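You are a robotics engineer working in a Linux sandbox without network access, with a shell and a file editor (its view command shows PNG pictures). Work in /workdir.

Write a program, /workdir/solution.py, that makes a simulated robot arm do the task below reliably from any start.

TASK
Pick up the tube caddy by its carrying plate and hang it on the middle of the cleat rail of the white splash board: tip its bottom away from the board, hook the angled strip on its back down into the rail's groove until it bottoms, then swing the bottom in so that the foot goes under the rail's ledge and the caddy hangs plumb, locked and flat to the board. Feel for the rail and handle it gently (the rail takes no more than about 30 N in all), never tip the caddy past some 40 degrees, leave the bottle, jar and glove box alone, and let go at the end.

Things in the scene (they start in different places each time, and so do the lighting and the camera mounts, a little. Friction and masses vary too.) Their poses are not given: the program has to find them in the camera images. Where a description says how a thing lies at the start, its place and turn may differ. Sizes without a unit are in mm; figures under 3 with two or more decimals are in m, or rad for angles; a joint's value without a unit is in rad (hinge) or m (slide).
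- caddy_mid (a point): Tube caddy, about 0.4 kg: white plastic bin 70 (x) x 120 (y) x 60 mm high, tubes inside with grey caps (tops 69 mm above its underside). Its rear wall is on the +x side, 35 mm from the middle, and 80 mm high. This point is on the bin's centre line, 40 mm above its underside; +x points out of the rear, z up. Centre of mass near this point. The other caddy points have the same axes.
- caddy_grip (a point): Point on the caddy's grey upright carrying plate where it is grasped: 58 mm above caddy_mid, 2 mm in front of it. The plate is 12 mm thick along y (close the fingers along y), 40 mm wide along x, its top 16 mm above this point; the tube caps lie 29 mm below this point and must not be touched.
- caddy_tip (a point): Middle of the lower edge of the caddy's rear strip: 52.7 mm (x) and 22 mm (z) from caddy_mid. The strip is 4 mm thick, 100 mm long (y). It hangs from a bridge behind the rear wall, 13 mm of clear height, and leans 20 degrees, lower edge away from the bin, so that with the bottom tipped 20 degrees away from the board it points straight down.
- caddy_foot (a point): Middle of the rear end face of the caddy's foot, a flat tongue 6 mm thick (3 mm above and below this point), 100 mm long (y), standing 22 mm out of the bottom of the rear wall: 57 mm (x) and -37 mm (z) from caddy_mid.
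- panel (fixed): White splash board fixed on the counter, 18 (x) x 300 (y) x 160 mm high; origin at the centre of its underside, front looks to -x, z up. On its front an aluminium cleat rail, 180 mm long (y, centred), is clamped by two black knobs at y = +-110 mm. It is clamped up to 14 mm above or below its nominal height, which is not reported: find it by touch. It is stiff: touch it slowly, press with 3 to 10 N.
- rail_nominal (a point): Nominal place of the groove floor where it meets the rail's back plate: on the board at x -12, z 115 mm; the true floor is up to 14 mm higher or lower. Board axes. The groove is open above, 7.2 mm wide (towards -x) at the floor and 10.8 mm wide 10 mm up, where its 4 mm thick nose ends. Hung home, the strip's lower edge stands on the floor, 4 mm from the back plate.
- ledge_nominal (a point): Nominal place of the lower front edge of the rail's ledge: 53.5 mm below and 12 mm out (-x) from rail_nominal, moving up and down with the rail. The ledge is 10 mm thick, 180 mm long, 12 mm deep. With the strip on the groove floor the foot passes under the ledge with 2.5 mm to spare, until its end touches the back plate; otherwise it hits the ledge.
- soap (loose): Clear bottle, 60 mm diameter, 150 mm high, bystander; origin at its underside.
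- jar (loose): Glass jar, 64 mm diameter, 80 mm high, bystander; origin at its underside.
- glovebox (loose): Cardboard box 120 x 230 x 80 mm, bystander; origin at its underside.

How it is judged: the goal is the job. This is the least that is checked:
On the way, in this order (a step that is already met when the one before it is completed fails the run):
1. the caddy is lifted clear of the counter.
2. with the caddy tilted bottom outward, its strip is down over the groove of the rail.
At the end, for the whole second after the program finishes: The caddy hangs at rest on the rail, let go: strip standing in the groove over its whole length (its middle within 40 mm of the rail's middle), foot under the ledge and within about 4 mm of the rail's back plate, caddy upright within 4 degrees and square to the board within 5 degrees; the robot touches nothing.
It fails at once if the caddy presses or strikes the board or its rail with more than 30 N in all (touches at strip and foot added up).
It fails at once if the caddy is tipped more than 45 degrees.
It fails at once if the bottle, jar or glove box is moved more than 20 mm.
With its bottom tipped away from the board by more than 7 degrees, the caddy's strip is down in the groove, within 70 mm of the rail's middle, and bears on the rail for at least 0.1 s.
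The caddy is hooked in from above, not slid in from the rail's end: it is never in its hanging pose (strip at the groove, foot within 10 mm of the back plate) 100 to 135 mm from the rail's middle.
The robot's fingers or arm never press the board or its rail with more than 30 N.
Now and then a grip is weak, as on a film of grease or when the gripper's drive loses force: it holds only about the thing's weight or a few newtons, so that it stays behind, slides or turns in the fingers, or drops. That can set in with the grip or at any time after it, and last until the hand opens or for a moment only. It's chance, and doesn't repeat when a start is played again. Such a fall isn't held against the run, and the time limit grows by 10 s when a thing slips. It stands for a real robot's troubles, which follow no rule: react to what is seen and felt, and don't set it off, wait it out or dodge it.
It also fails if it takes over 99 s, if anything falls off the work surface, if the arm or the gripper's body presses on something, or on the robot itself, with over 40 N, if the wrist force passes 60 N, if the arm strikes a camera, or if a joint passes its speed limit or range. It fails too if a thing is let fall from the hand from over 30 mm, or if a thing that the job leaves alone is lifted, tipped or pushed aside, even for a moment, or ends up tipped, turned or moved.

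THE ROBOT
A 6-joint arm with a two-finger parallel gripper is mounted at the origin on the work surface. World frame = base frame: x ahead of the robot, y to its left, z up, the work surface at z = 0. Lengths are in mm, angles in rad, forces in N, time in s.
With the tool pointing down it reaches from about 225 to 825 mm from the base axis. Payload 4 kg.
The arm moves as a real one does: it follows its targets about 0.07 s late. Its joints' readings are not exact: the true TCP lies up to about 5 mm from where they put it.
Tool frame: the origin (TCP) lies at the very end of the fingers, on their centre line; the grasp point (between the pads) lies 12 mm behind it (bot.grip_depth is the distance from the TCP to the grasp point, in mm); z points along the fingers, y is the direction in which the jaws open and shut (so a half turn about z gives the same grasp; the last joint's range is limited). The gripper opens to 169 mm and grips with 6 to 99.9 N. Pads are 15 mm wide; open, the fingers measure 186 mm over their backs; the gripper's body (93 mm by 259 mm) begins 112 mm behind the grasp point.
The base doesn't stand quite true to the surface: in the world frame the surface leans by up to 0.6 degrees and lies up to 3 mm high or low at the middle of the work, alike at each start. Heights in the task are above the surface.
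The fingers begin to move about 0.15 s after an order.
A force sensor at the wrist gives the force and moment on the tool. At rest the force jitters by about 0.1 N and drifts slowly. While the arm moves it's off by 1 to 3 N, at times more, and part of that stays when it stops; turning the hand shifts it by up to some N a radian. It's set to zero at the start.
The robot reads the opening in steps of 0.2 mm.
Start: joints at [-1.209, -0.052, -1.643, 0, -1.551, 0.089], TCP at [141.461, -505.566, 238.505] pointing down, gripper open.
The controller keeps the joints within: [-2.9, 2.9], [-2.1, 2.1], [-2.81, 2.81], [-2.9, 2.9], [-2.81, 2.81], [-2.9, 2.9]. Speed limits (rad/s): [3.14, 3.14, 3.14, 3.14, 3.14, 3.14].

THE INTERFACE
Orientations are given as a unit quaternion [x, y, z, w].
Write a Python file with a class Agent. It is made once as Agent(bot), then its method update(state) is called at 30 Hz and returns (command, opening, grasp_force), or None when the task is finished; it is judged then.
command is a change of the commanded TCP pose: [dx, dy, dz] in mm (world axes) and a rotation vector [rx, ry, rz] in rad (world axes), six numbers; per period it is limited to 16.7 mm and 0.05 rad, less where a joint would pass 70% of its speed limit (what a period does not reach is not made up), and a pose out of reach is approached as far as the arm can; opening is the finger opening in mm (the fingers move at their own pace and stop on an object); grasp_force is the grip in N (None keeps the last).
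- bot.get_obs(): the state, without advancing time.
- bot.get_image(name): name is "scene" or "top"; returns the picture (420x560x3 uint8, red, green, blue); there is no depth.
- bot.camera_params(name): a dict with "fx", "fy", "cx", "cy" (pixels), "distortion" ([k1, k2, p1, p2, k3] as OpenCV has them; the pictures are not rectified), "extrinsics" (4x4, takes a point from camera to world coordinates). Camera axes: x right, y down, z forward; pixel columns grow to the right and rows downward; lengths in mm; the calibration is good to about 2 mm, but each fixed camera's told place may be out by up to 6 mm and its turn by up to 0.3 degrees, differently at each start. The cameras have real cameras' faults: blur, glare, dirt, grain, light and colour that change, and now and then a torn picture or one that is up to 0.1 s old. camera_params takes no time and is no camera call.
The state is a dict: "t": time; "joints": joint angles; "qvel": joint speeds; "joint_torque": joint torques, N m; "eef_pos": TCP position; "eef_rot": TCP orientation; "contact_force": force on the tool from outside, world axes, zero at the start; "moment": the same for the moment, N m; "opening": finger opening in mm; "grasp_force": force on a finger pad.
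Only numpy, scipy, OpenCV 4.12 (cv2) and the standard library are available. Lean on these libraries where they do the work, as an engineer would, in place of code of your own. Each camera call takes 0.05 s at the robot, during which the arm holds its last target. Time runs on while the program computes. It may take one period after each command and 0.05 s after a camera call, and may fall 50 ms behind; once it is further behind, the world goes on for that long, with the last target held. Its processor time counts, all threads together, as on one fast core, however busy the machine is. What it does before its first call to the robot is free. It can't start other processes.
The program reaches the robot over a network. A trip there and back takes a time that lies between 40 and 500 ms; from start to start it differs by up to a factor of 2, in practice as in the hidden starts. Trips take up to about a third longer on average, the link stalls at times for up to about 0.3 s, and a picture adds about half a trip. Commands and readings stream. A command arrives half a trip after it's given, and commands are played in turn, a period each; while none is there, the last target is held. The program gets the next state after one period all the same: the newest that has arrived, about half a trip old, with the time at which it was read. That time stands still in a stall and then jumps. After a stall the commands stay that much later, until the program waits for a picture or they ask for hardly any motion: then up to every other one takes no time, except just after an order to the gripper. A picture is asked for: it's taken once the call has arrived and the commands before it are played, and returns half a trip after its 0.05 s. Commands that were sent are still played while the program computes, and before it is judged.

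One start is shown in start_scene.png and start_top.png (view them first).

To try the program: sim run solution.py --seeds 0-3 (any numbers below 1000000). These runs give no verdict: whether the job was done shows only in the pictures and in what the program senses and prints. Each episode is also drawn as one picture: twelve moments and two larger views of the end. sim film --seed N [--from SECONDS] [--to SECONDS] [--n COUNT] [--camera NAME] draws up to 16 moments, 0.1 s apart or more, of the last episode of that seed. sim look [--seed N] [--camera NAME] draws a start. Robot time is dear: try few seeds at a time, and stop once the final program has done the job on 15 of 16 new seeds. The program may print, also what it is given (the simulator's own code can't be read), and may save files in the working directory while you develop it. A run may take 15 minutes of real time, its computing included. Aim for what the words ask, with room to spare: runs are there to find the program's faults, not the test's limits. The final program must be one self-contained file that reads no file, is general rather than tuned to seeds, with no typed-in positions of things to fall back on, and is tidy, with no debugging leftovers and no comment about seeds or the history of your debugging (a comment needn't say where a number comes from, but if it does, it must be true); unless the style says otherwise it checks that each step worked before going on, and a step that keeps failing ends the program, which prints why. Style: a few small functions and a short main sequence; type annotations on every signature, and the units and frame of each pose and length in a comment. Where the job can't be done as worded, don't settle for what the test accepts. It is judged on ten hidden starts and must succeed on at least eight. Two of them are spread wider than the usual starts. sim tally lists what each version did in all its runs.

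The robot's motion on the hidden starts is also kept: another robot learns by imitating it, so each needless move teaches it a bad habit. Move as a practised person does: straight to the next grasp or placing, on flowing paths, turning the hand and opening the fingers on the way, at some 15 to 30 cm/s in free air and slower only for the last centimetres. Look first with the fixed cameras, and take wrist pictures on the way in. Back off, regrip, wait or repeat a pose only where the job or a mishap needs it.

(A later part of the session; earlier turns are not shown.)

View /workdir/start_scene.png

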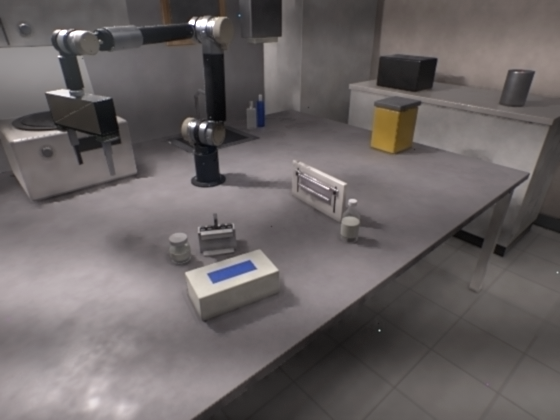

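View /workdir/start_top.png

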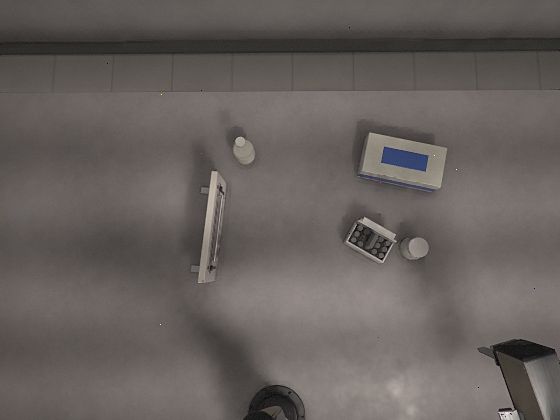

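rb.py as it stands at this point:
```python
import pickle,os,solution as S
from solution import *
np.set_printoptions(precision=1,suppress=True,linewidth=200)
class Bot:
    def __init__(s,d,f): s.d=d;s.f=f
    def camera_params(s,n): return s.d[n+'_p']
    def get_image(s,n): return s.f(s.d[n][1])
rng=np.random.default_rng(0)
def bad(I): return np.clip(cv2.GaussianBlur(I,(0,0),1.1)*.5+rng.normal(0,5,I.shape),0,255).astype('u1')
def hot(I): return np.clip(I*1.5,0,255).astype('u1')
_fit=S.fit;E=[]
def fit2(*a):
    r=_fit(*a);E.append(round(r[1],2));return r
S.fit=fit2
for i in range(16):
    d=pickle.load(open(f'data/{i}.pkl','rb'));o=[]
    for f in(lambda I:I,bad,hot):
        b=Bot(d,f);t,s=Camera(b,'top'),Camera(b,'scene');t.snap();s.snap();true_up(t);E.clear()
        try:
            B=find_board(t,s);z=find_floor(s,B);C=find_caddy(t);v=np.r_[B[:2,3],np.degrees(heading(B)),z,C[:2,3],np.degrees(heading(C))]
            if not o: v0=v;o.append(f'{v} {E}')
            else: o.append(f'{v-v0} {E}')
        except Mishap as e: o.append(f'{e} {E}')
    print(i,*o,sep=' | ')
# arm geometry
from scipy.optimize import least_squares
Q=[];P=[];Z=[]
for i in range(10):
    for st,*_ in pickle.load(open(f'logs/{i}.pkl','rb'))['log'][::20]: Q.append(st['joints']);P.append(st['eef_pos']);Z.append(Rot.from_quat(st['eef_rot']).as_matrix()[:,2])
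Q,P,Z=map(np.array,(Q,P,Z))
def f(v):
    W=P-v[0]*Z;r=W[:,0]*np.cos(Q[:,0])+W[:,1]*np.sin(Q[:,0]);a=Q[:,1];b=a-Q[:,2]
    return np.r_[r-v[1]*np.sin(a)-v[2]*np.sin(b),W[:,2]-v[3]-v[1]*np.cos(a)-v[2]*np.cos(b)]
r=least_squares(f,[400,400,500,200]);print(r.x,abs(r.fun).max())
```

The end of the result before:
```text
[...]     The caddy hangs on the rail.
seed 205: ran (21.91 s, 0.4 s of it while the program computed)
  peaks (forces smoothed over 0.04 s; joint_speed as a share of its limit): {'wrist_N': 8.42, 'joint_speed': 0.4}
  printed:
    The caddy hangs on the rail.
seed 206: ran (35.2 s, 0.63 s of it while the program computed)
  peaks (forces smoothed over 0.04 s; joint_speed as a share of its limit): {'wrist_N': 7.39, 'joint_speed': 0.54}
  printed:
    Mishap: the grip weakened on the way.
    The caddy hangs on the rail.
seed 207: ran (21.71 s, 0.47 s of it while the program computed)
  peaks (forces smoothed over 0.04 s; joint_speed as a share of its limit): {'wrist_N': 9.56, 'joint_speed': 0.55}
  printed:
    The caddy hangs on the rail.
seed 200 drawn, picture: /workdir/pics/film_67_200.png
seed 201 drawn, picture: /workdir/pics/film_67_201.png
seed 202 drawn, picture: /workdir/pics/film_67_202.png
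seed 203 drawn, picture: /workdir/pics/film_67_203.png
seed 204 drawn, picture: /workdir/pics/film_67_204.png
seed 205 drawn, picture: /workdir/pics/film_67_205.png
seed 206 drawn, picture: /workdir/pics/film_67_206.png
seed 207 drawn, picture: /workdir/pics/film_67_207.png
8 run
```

```bash
cd /workdir; sim run solution.py --seeds 208-215 | grep -v drawn; python3 - <<'E'
import cv2,glob,numpy as np
L=[];M=[]
for s in range(200,216):
    I=cv2.imread(glob.glob(f'pics/film_*_{s}.png')[0]);L.append(cv2.resize(I[815:1005,750:1030],None,fx=1.9,fy=1.9,interpolation=cv2.INTER_CUBIC))
    a=cv2.resize(I[:225,:300],(600,450))[140:370,140:420];b=I[675:,600:][140:370,140:420]
    M.append(cv2.resize(np.dstack([cv2.cvtColor(a,6),cv2.cvtColor(a,6),cv2.cvtColor(cv2.GaussianBlur(b,(0,0),.8),6)]),None,fx=1.7,fy=1.7))
for n,K in(('t',L),('s',M)): cv2.imwrite(n+'.png',np.vstack([np.hstack(K[i:i+4]) for i in range(0,16,4)]))
E
```

View /workdir/t.png

View /workdir/s.png

```text
seed 208: ran (24.12 s, 0.79 s of it while the program computed)
  peaks (forces smoothed over 0.04 s; joint_speed as a share of its limit): {'wrist_N': 8.16, 'joint_speed': 0.4}
  printed:
    The caddy hangs on the rail.
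seed 209: ran (22.88 s, 0.45 s of it while the program computed)
  peaks (forces smoothed over 0.04 s; joint_speed as a share of its limit): {'wrist_N': 9.28, 'joint_speed': 0.57}
  printed:
    The caddy hangs on the rail.
seed 210: ran (15.95 s, 0.57 s of it while the program computed)
  peaks (forces smoothed over 0.04 s; joint_speed as a share of its limit): {'wrist_N': 7.01, 'joint_speed': 0.54}
  printed:
    Mishap: the grip weakened on the way.
    Stopped: the caddy was let go at the rail but is not seen hanging plumb.
seed 211: ran (21.52 s, 0.66 s of it while the program computed)
  peaks (forces smoothed over 0.04 s; joint_speed as a share of its limit): {'wrist_N': 8.51, 'joint_speed': 0.4}
  printed:
    The caddy hangs on the rail.
seed 212: ran (21.67 s, 0.61 s of it while the program computed)
  peaks (forces smoothed over 0.04 s; joint_speed as a share of its limit): {'wrist_N': 10.61, 'joint_speed': 0.44}
  printed:
    The caddy hangs on the rail.
seed 213: ran (22.53 s, 0.42 s of it while the program computed)
  peaks (forces smoothed over 0.04 s; joint_speed as a share of its limit): {'wrist_N': 8.3, 'joint_speed': 0.38}
  printed:
    The caddy hangs on the rail.
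seed 214: ran (21.76 s, 0.58 s of it while the program computed)
  peaks (forces smoothed over 0.04 s; joint_speed as a share of its limit): {'wrist_N': 9.48, 'joint_speed': 0.41}
  printed:
    The caddy hangs on the rail.
seed 215: ran (20.26 s, 0.53 s of it while the program computed)
  peaks (forces smoothed over 0.04 s; joint_speed as a share of its limit): {'wrist_N': 8.85, 'joint_speed': 0.31}
  printed:
    The caddy hangs on the rail.
8 run
```

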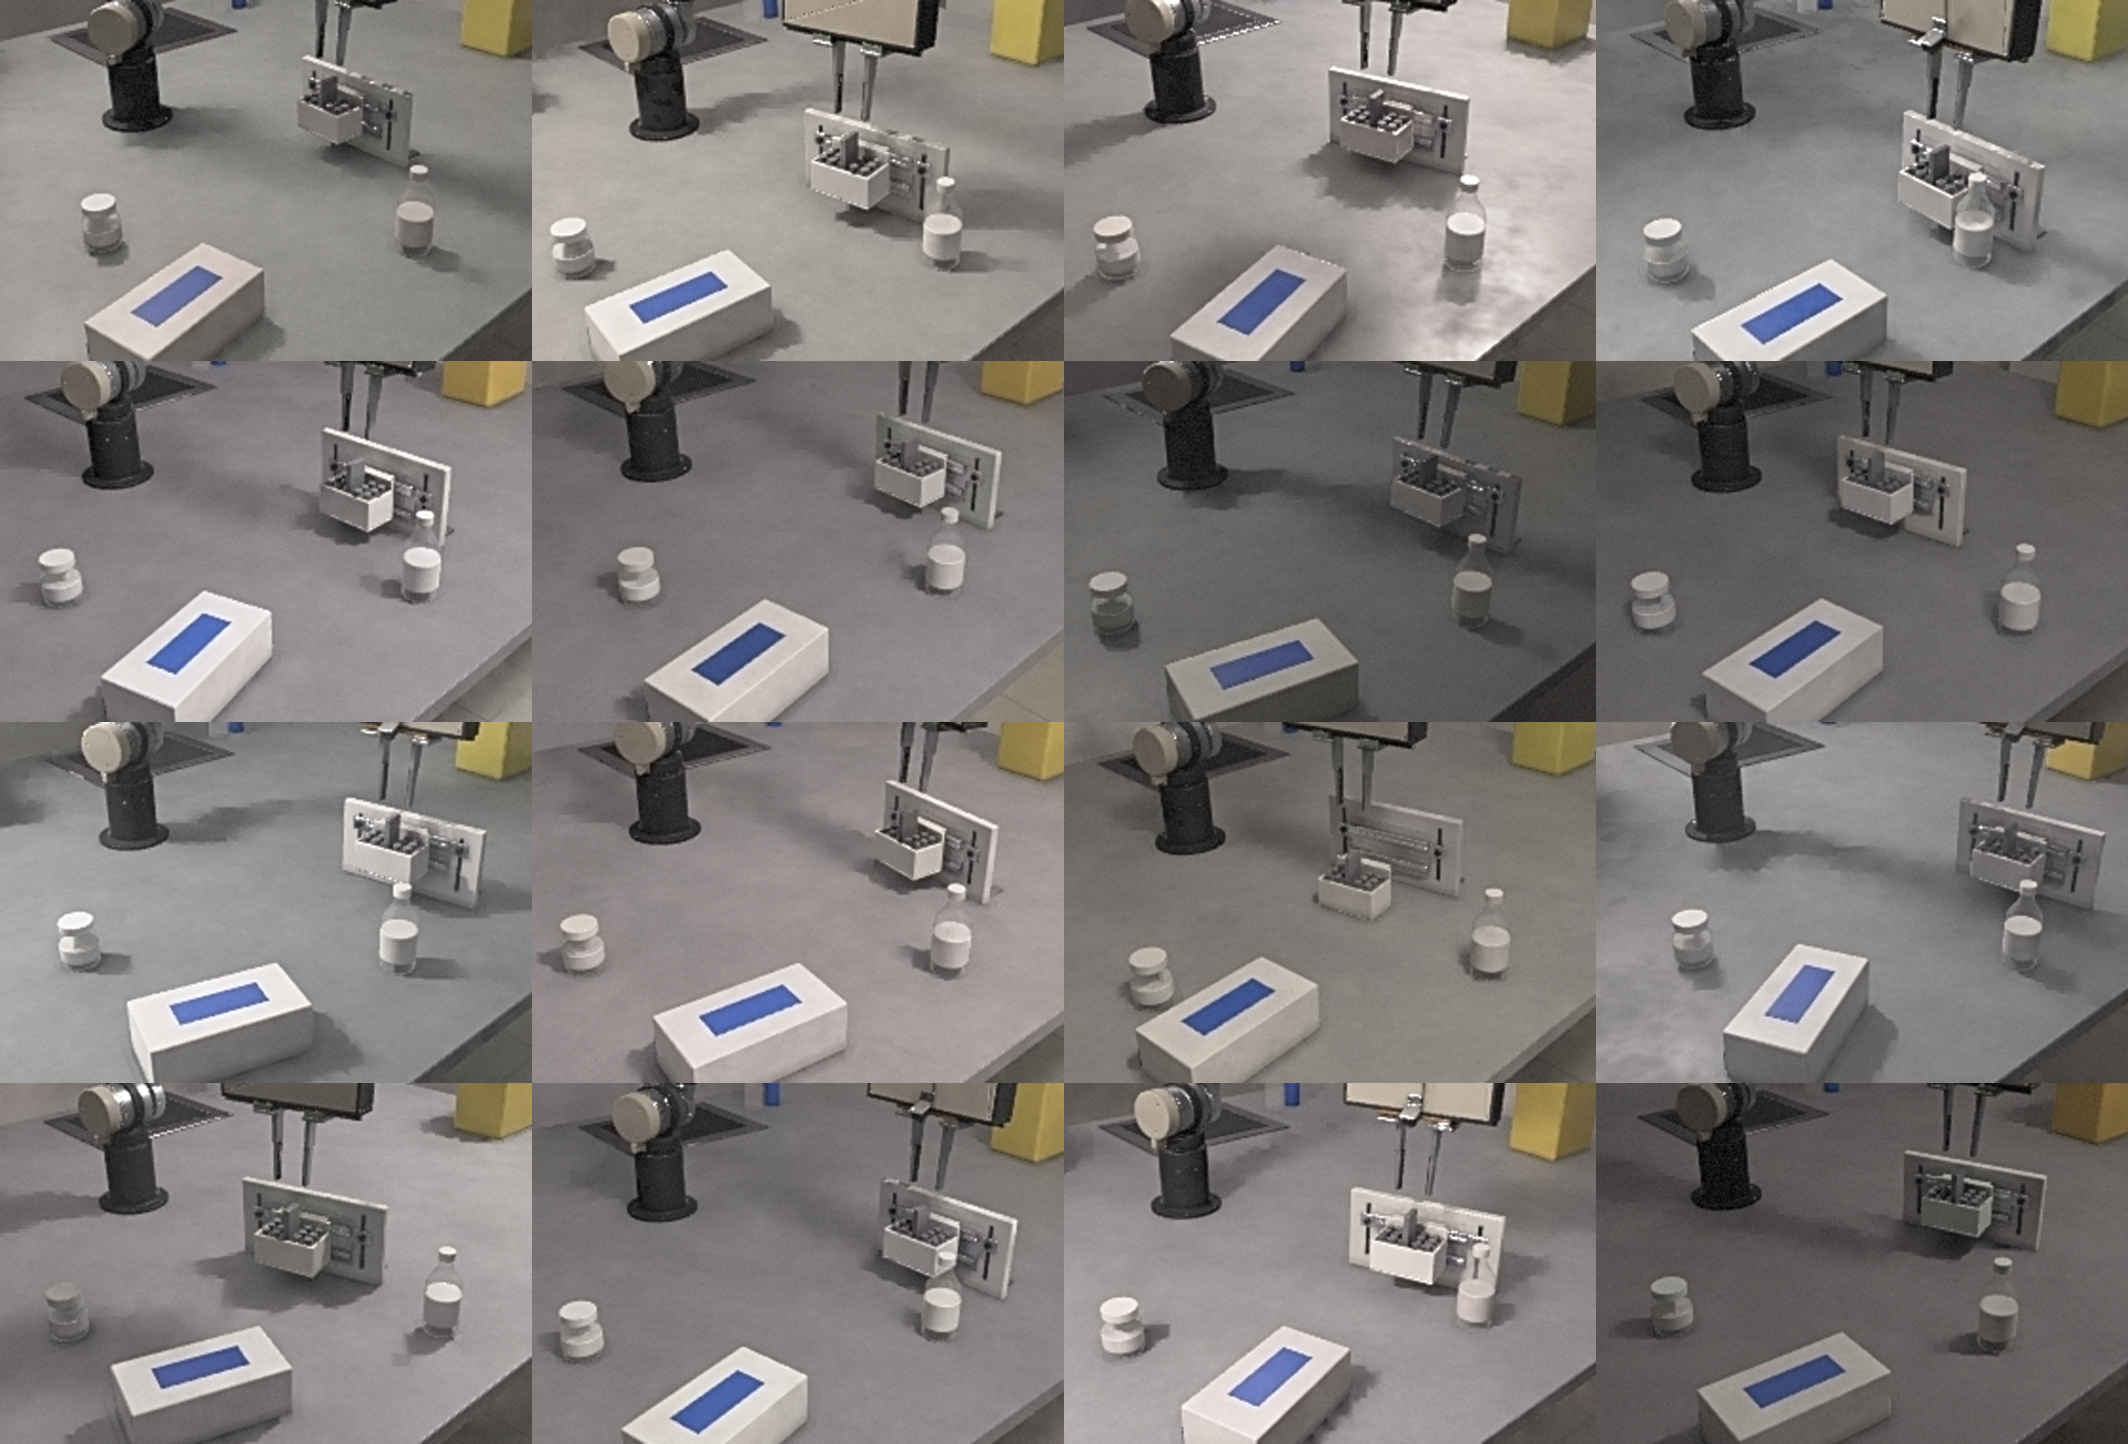

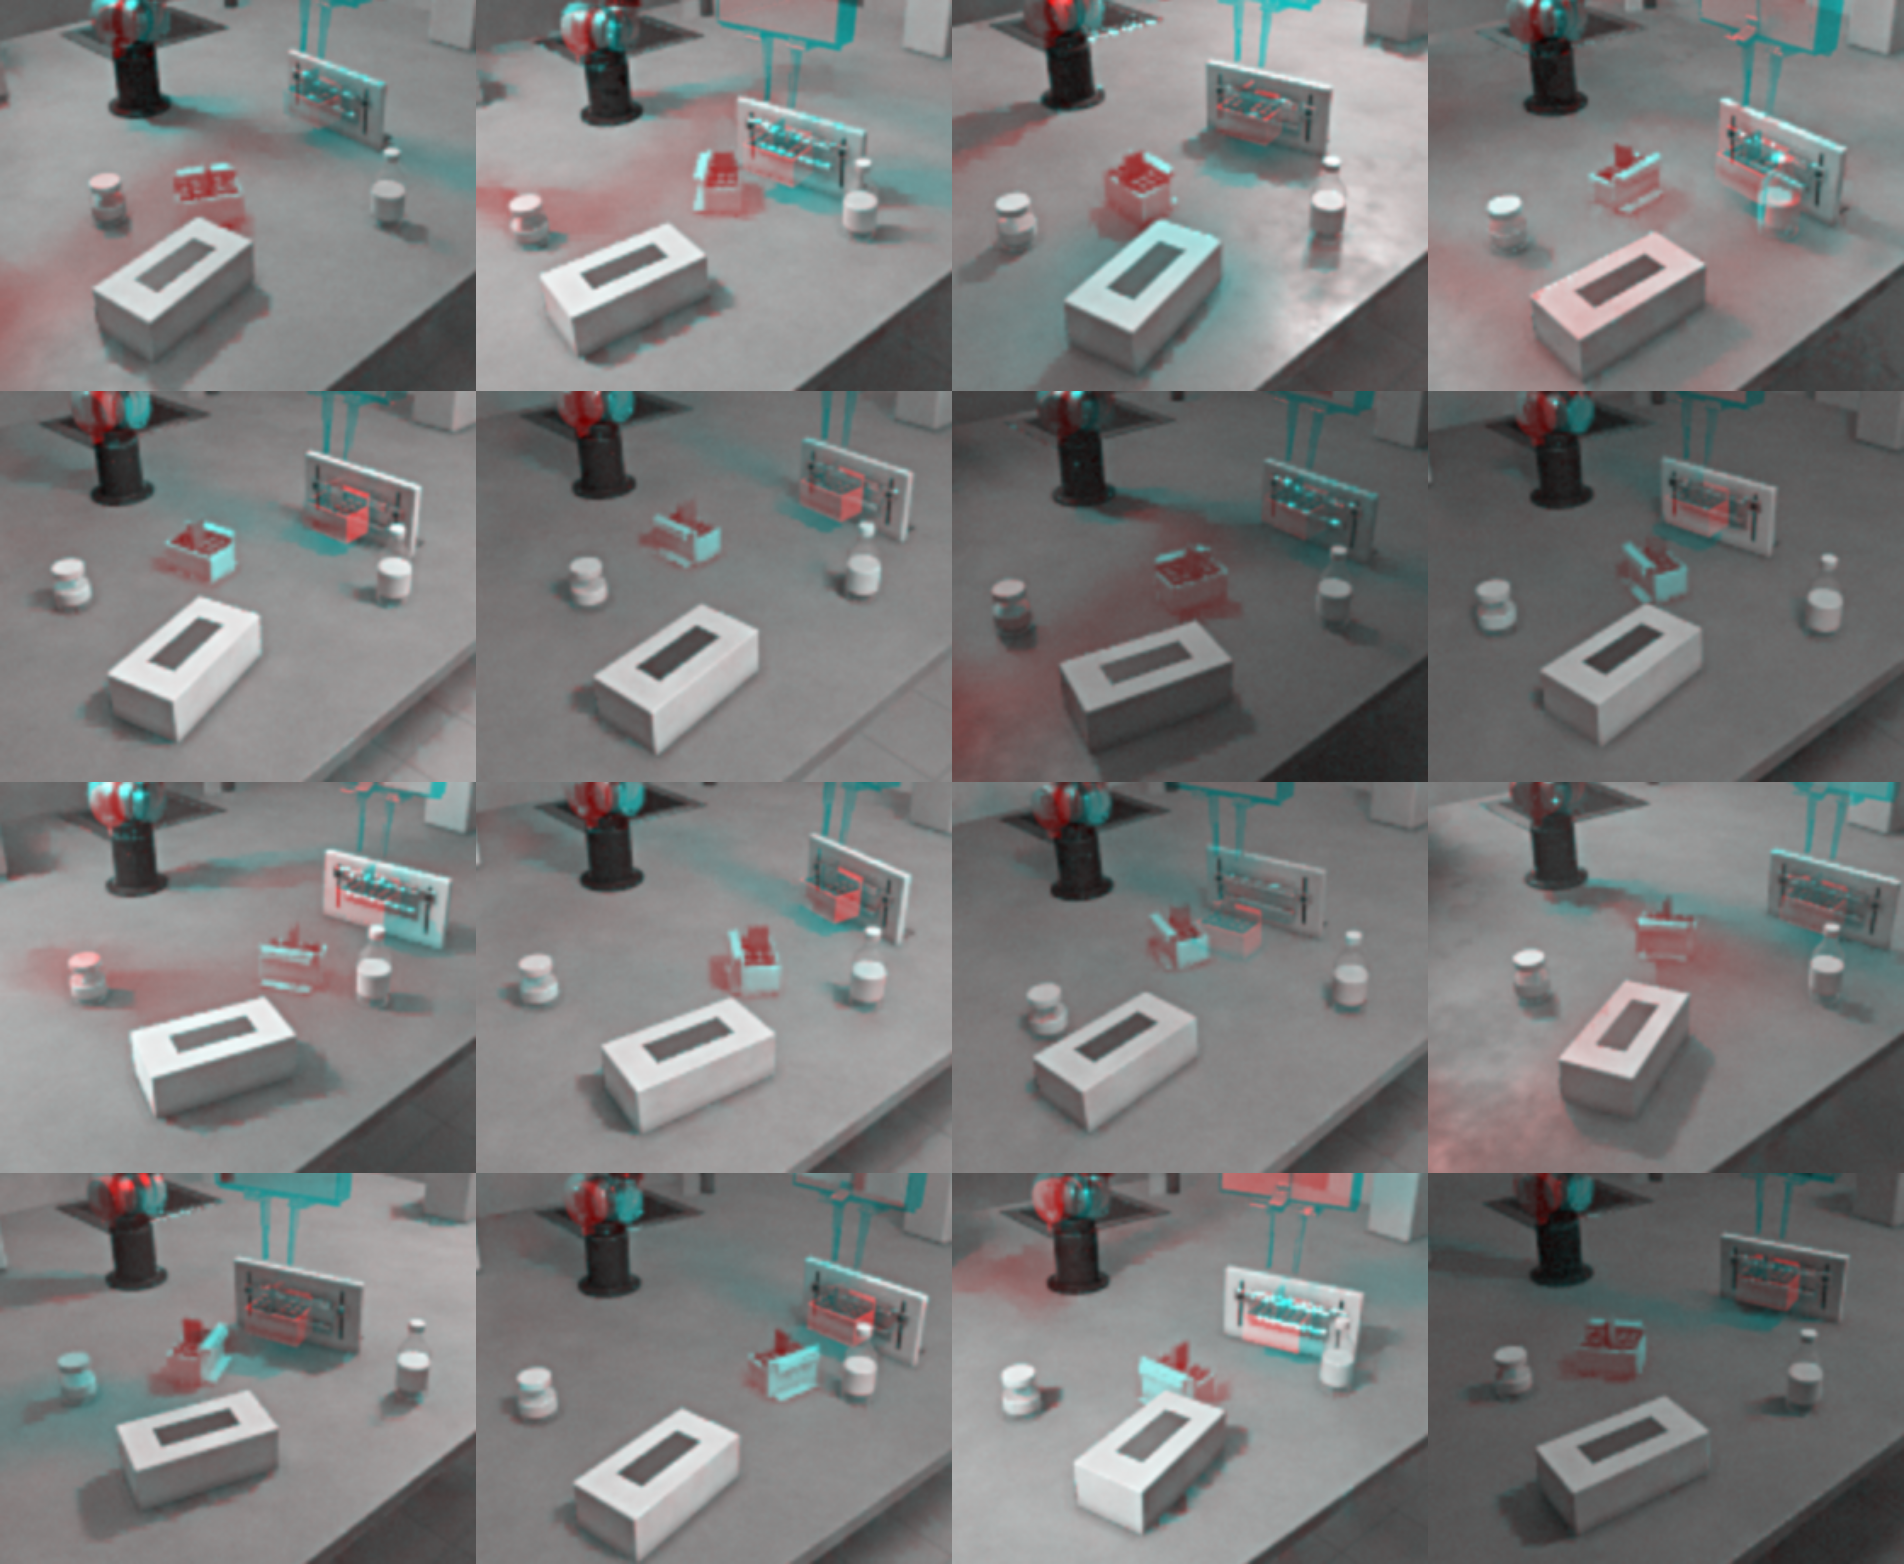

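```bash
cd /workdir; sim film --seed 203 --camera top --from 0 --to 21 --n 4; sim film --seed 203 --from 6 --to 9.5 --n 8; ls -t pics | head -3
```

```text
picture: /workdir/pics/part_1_203.png
picture: /workdir/pics/part_2_203.png
part_2_203.png
part_1_203.png
film_75_215.png
```

View /workdir/pics/part_1_203.png

View /workdir/pics/part_2_203.png

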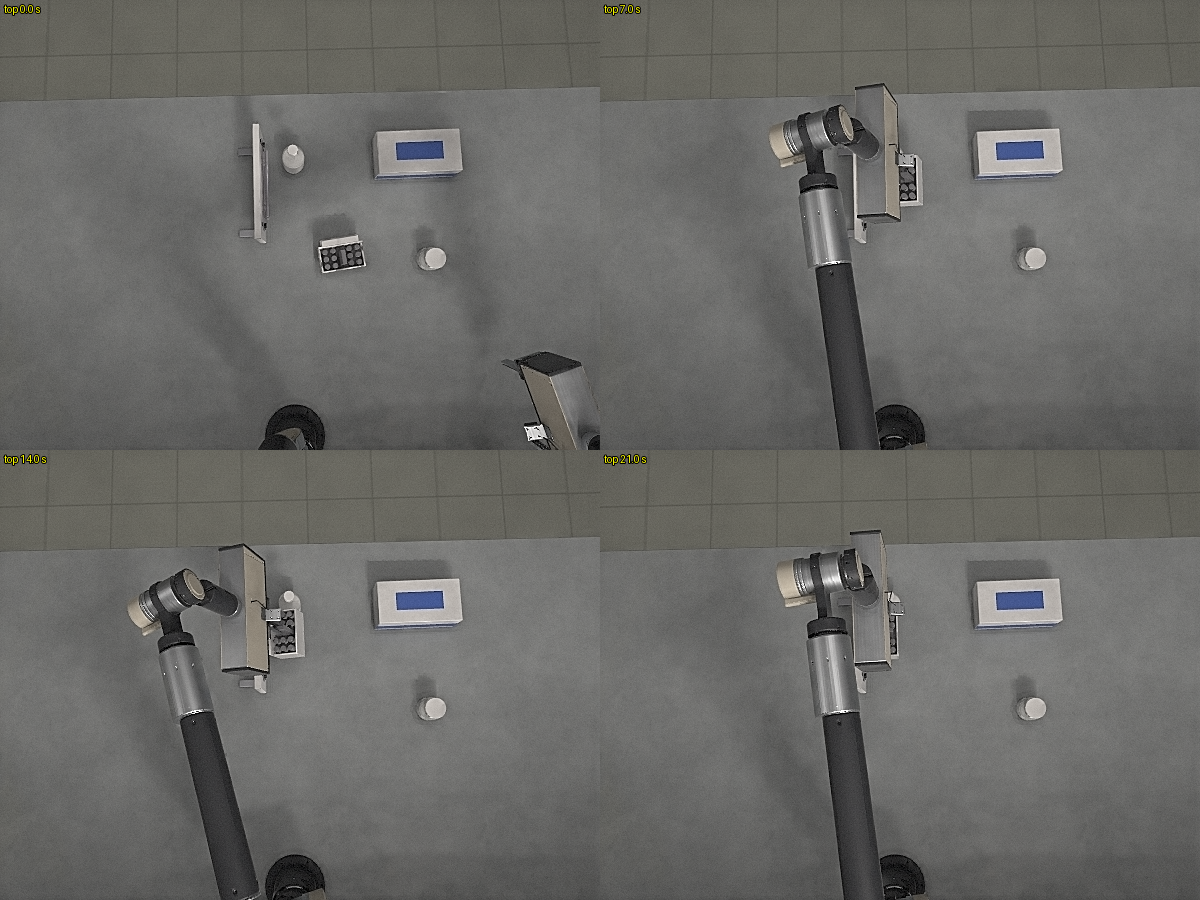

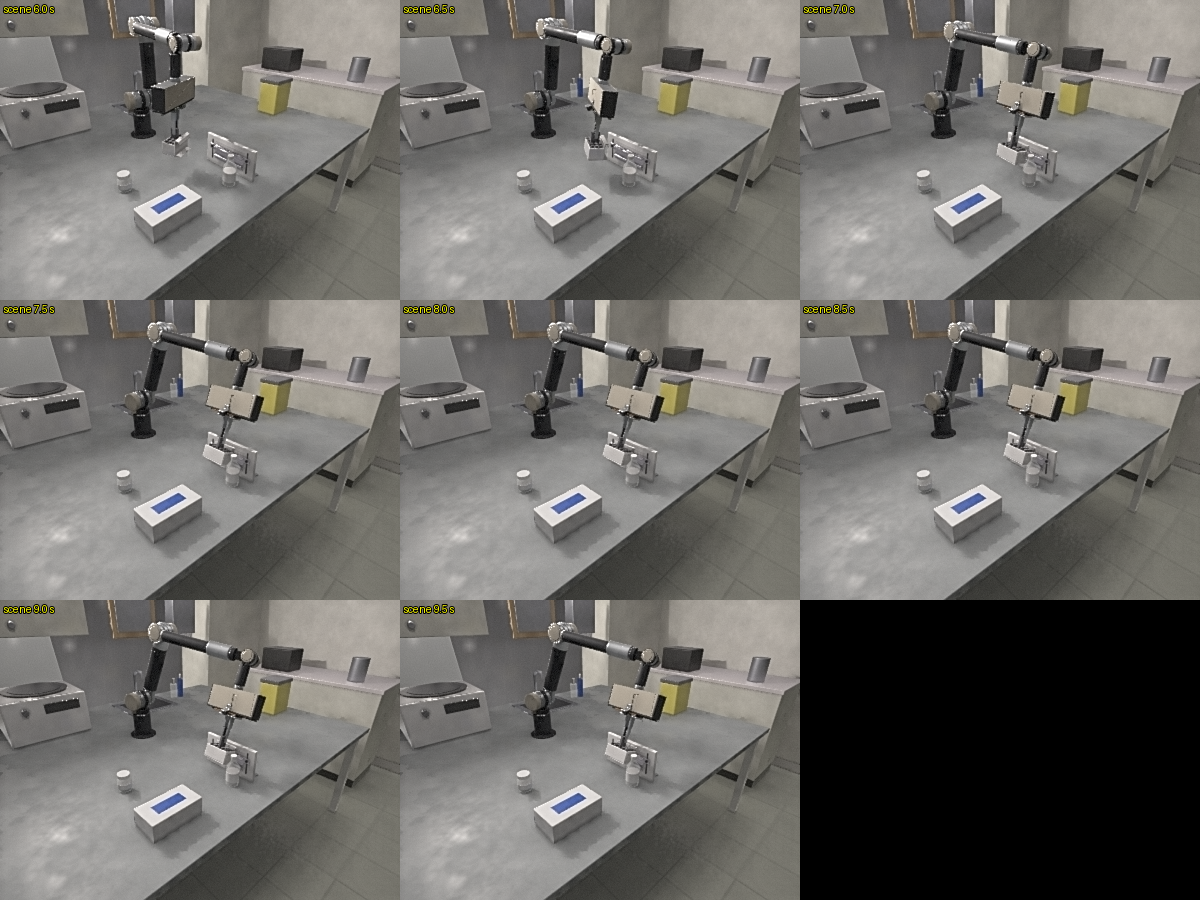

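```bash
cd /workdir; cat > bt.py <<'E'
exec(open('rb.py').read().split("_fit=S.fit")[0])
import glob
def ring(plan,r,cell):
    out=0
    for a in np.linspace(0,2*np.pi,24,endpoint=False):
        u=np.array([np.cos(a),np.sin(a)])/cell
        sh=lambda d:cv2.warpAffine(plan,np.c_[np.eye(2),-d*u],plan.shape[::-1],borderMode=cv2.BORDER_REPLICATE)
        out=out+np.clip(sh(r-4)-sh(r+4),-.12,.12)
    return out/24/.12
cams=[]
for i in range(16):
    d=pickle.load(open(f'data/{i}.pkl','rb'));t=Camera(Bot(d,lambda I:I),'top');t.snap();true_up(t);cams.append(t)
for i in range(14,len(os.listdir('logs'))):
    d=pickle.load(open(f'logs/{i}.pkl','rb'));c=Camera.__new__(Camera);_,c.grey,c.mount,c.params=d['imgs'][0];cams.append(c)
if __name__=='__main__':
  xs,ys=np.meshgrid(np.arange(250,950,3.),np.arange(-500,500,3.));L=[];A=[]
  for t in cams:
    P=lambda z:t.sample(np.dstack([xs,ys,xs*0+z]))
    a,b=ring(P(65),28,3),ring(P(150),14,3);m=a+b;_,v,_,(c,r)=cv2.minMaxLoc(m);x,y=xs[r,c],ys[r,c]
    m2=np.where(np.hypot(xs-x,ys-y)>50,m,-9);_,v2,_,(c2,r2)=cv2.minMaxLoc(m2)
    print(x,y,'%.2f %.2f | second %.2f %.2f'%(a[r,c],b[r,c],a[r2,c2],b[r2,c2]),xs[r2,c2],ys[r2,c2])
    X,Y=np.meshgrid(np.arange(-60,80,.6),np.arange(-60,60,.6));I=t.sample(np.dstack([X+x,Y+y,X*0+65]));L.append(np.clip((I-I.mean())/I.std()*50+128,0,255).astype('u1'))
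  cv2.imwrite('t.png',np.vstack([np.hstack(L[i:i+8]) for i in range(0,32,8)]))
E
OMP_NUM_THREADS=1 python3 bt.py
```

View /workdir/t.png

```text
790.0 79.0 0.74 0.99 | second 0.28 0.84 619.0 -86.0
796.0 19.0 0.63 1.00 | second 0.94 0.27 418.0 -335.0
820.0 37.0 0.78 1.00 | second 0.48 0.76 439.0 244.0
781.0 13.0 0.84 0.94 | second 0.50 0.75 610.0 166.0
826.0 61.0 0.61 0.99 | second 1.00 0.18 448.0 -353.0
817.0 19.0 0.87 0.99 | second 0.46 0.77 682.0 109.0
799.0 -2.0 0.63 1.00 | second 0.38 0.77 586.0 -134.0
793.0 22.0 0.87 0.98 | second 1.00 0.12 430.0 -407.0
781.0 7.0 0.73 0.99 | second 0.97 0.28 391.0 -386.0
811.0 10.0 0.64 0.90 | second 0.86 0.51 349.0 -317.0
847.0 67.0 0.68 1.00 | second 0.42 0.76 607.0 202.0
763.0 -11.0 0.69 0.96 | second 0.43 0.66 682.0 109.0
775.0 28.0 0.76 1.00 | second 0.62 0.52 472.0 283.0
787.0 37.0 0.76 1.00 | second 0.52 0.79 580.0 -89.0
763.0 91.0 0.89 0.99 | second 0.58 0.66 370.0 244.0
799.0 40.0 0.89 1.00 | second 0.42 0.74 448.0 262.0
799.0 64.0 0.65 0.97 | second 0.38 0.72 394.0 292.0
787.0 43.0 0.87 0.97 | second 0.62 0.63 715.0 250.0
790.0 13.0 0.83 0.99 | second 0.58 0.66 538.0 187.0
826.0 28.0 0.73 1.00 | second 0.61 0.65 496.0 283.0
796.0 64.0 0.59 0.98 | second 0.51 0.72 499.0 -155.0
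808.0 46.0 0.69 1.00 | second 0.41 0.79 502.0 157.0
775.0 22.0 0.78 0.90 | second 0.89 0.46 430.0 -299.0
826.0 67.0 0.78 1.00 | second 1.00 0.15 400.0 -383.0
841.0 64.0 0.63 1.00 | second 0.43 0.75 718.0 172.0
760.0 -23.0 0.92 0.94 | second 1.00 0.36 418.0 -356.0
796.0 25.0 0.78 1.00 | second 1.00 0.13 439.0 -392.0
778.0 -2.0 0.76 1.00 | second 0.50 0.73 598.0 160.0
784.0 82.0 0.82 1.00 | second 1.00 0.03 442.0 -407.0
814.0 64.0 0.85 0.99 | second 0.42 0.76 619.0 -137.0
814.0 64.0 0.85 0.99 | second 0.42 0.76 619.0 -137.0
796.0 -14.0 0.85 0.96 | second 0.67 0.56 388.0 271.0
820.0 58.0 0.71 0.90 | second 0.52 0.67 571.0 226.0
772.0 97.0 0.60 0.86 | second 0.57 0.71 481.0 160.0
829.0 64.0 0.57 0.94 | second 0.99 0.01 406.0 -359.0
```

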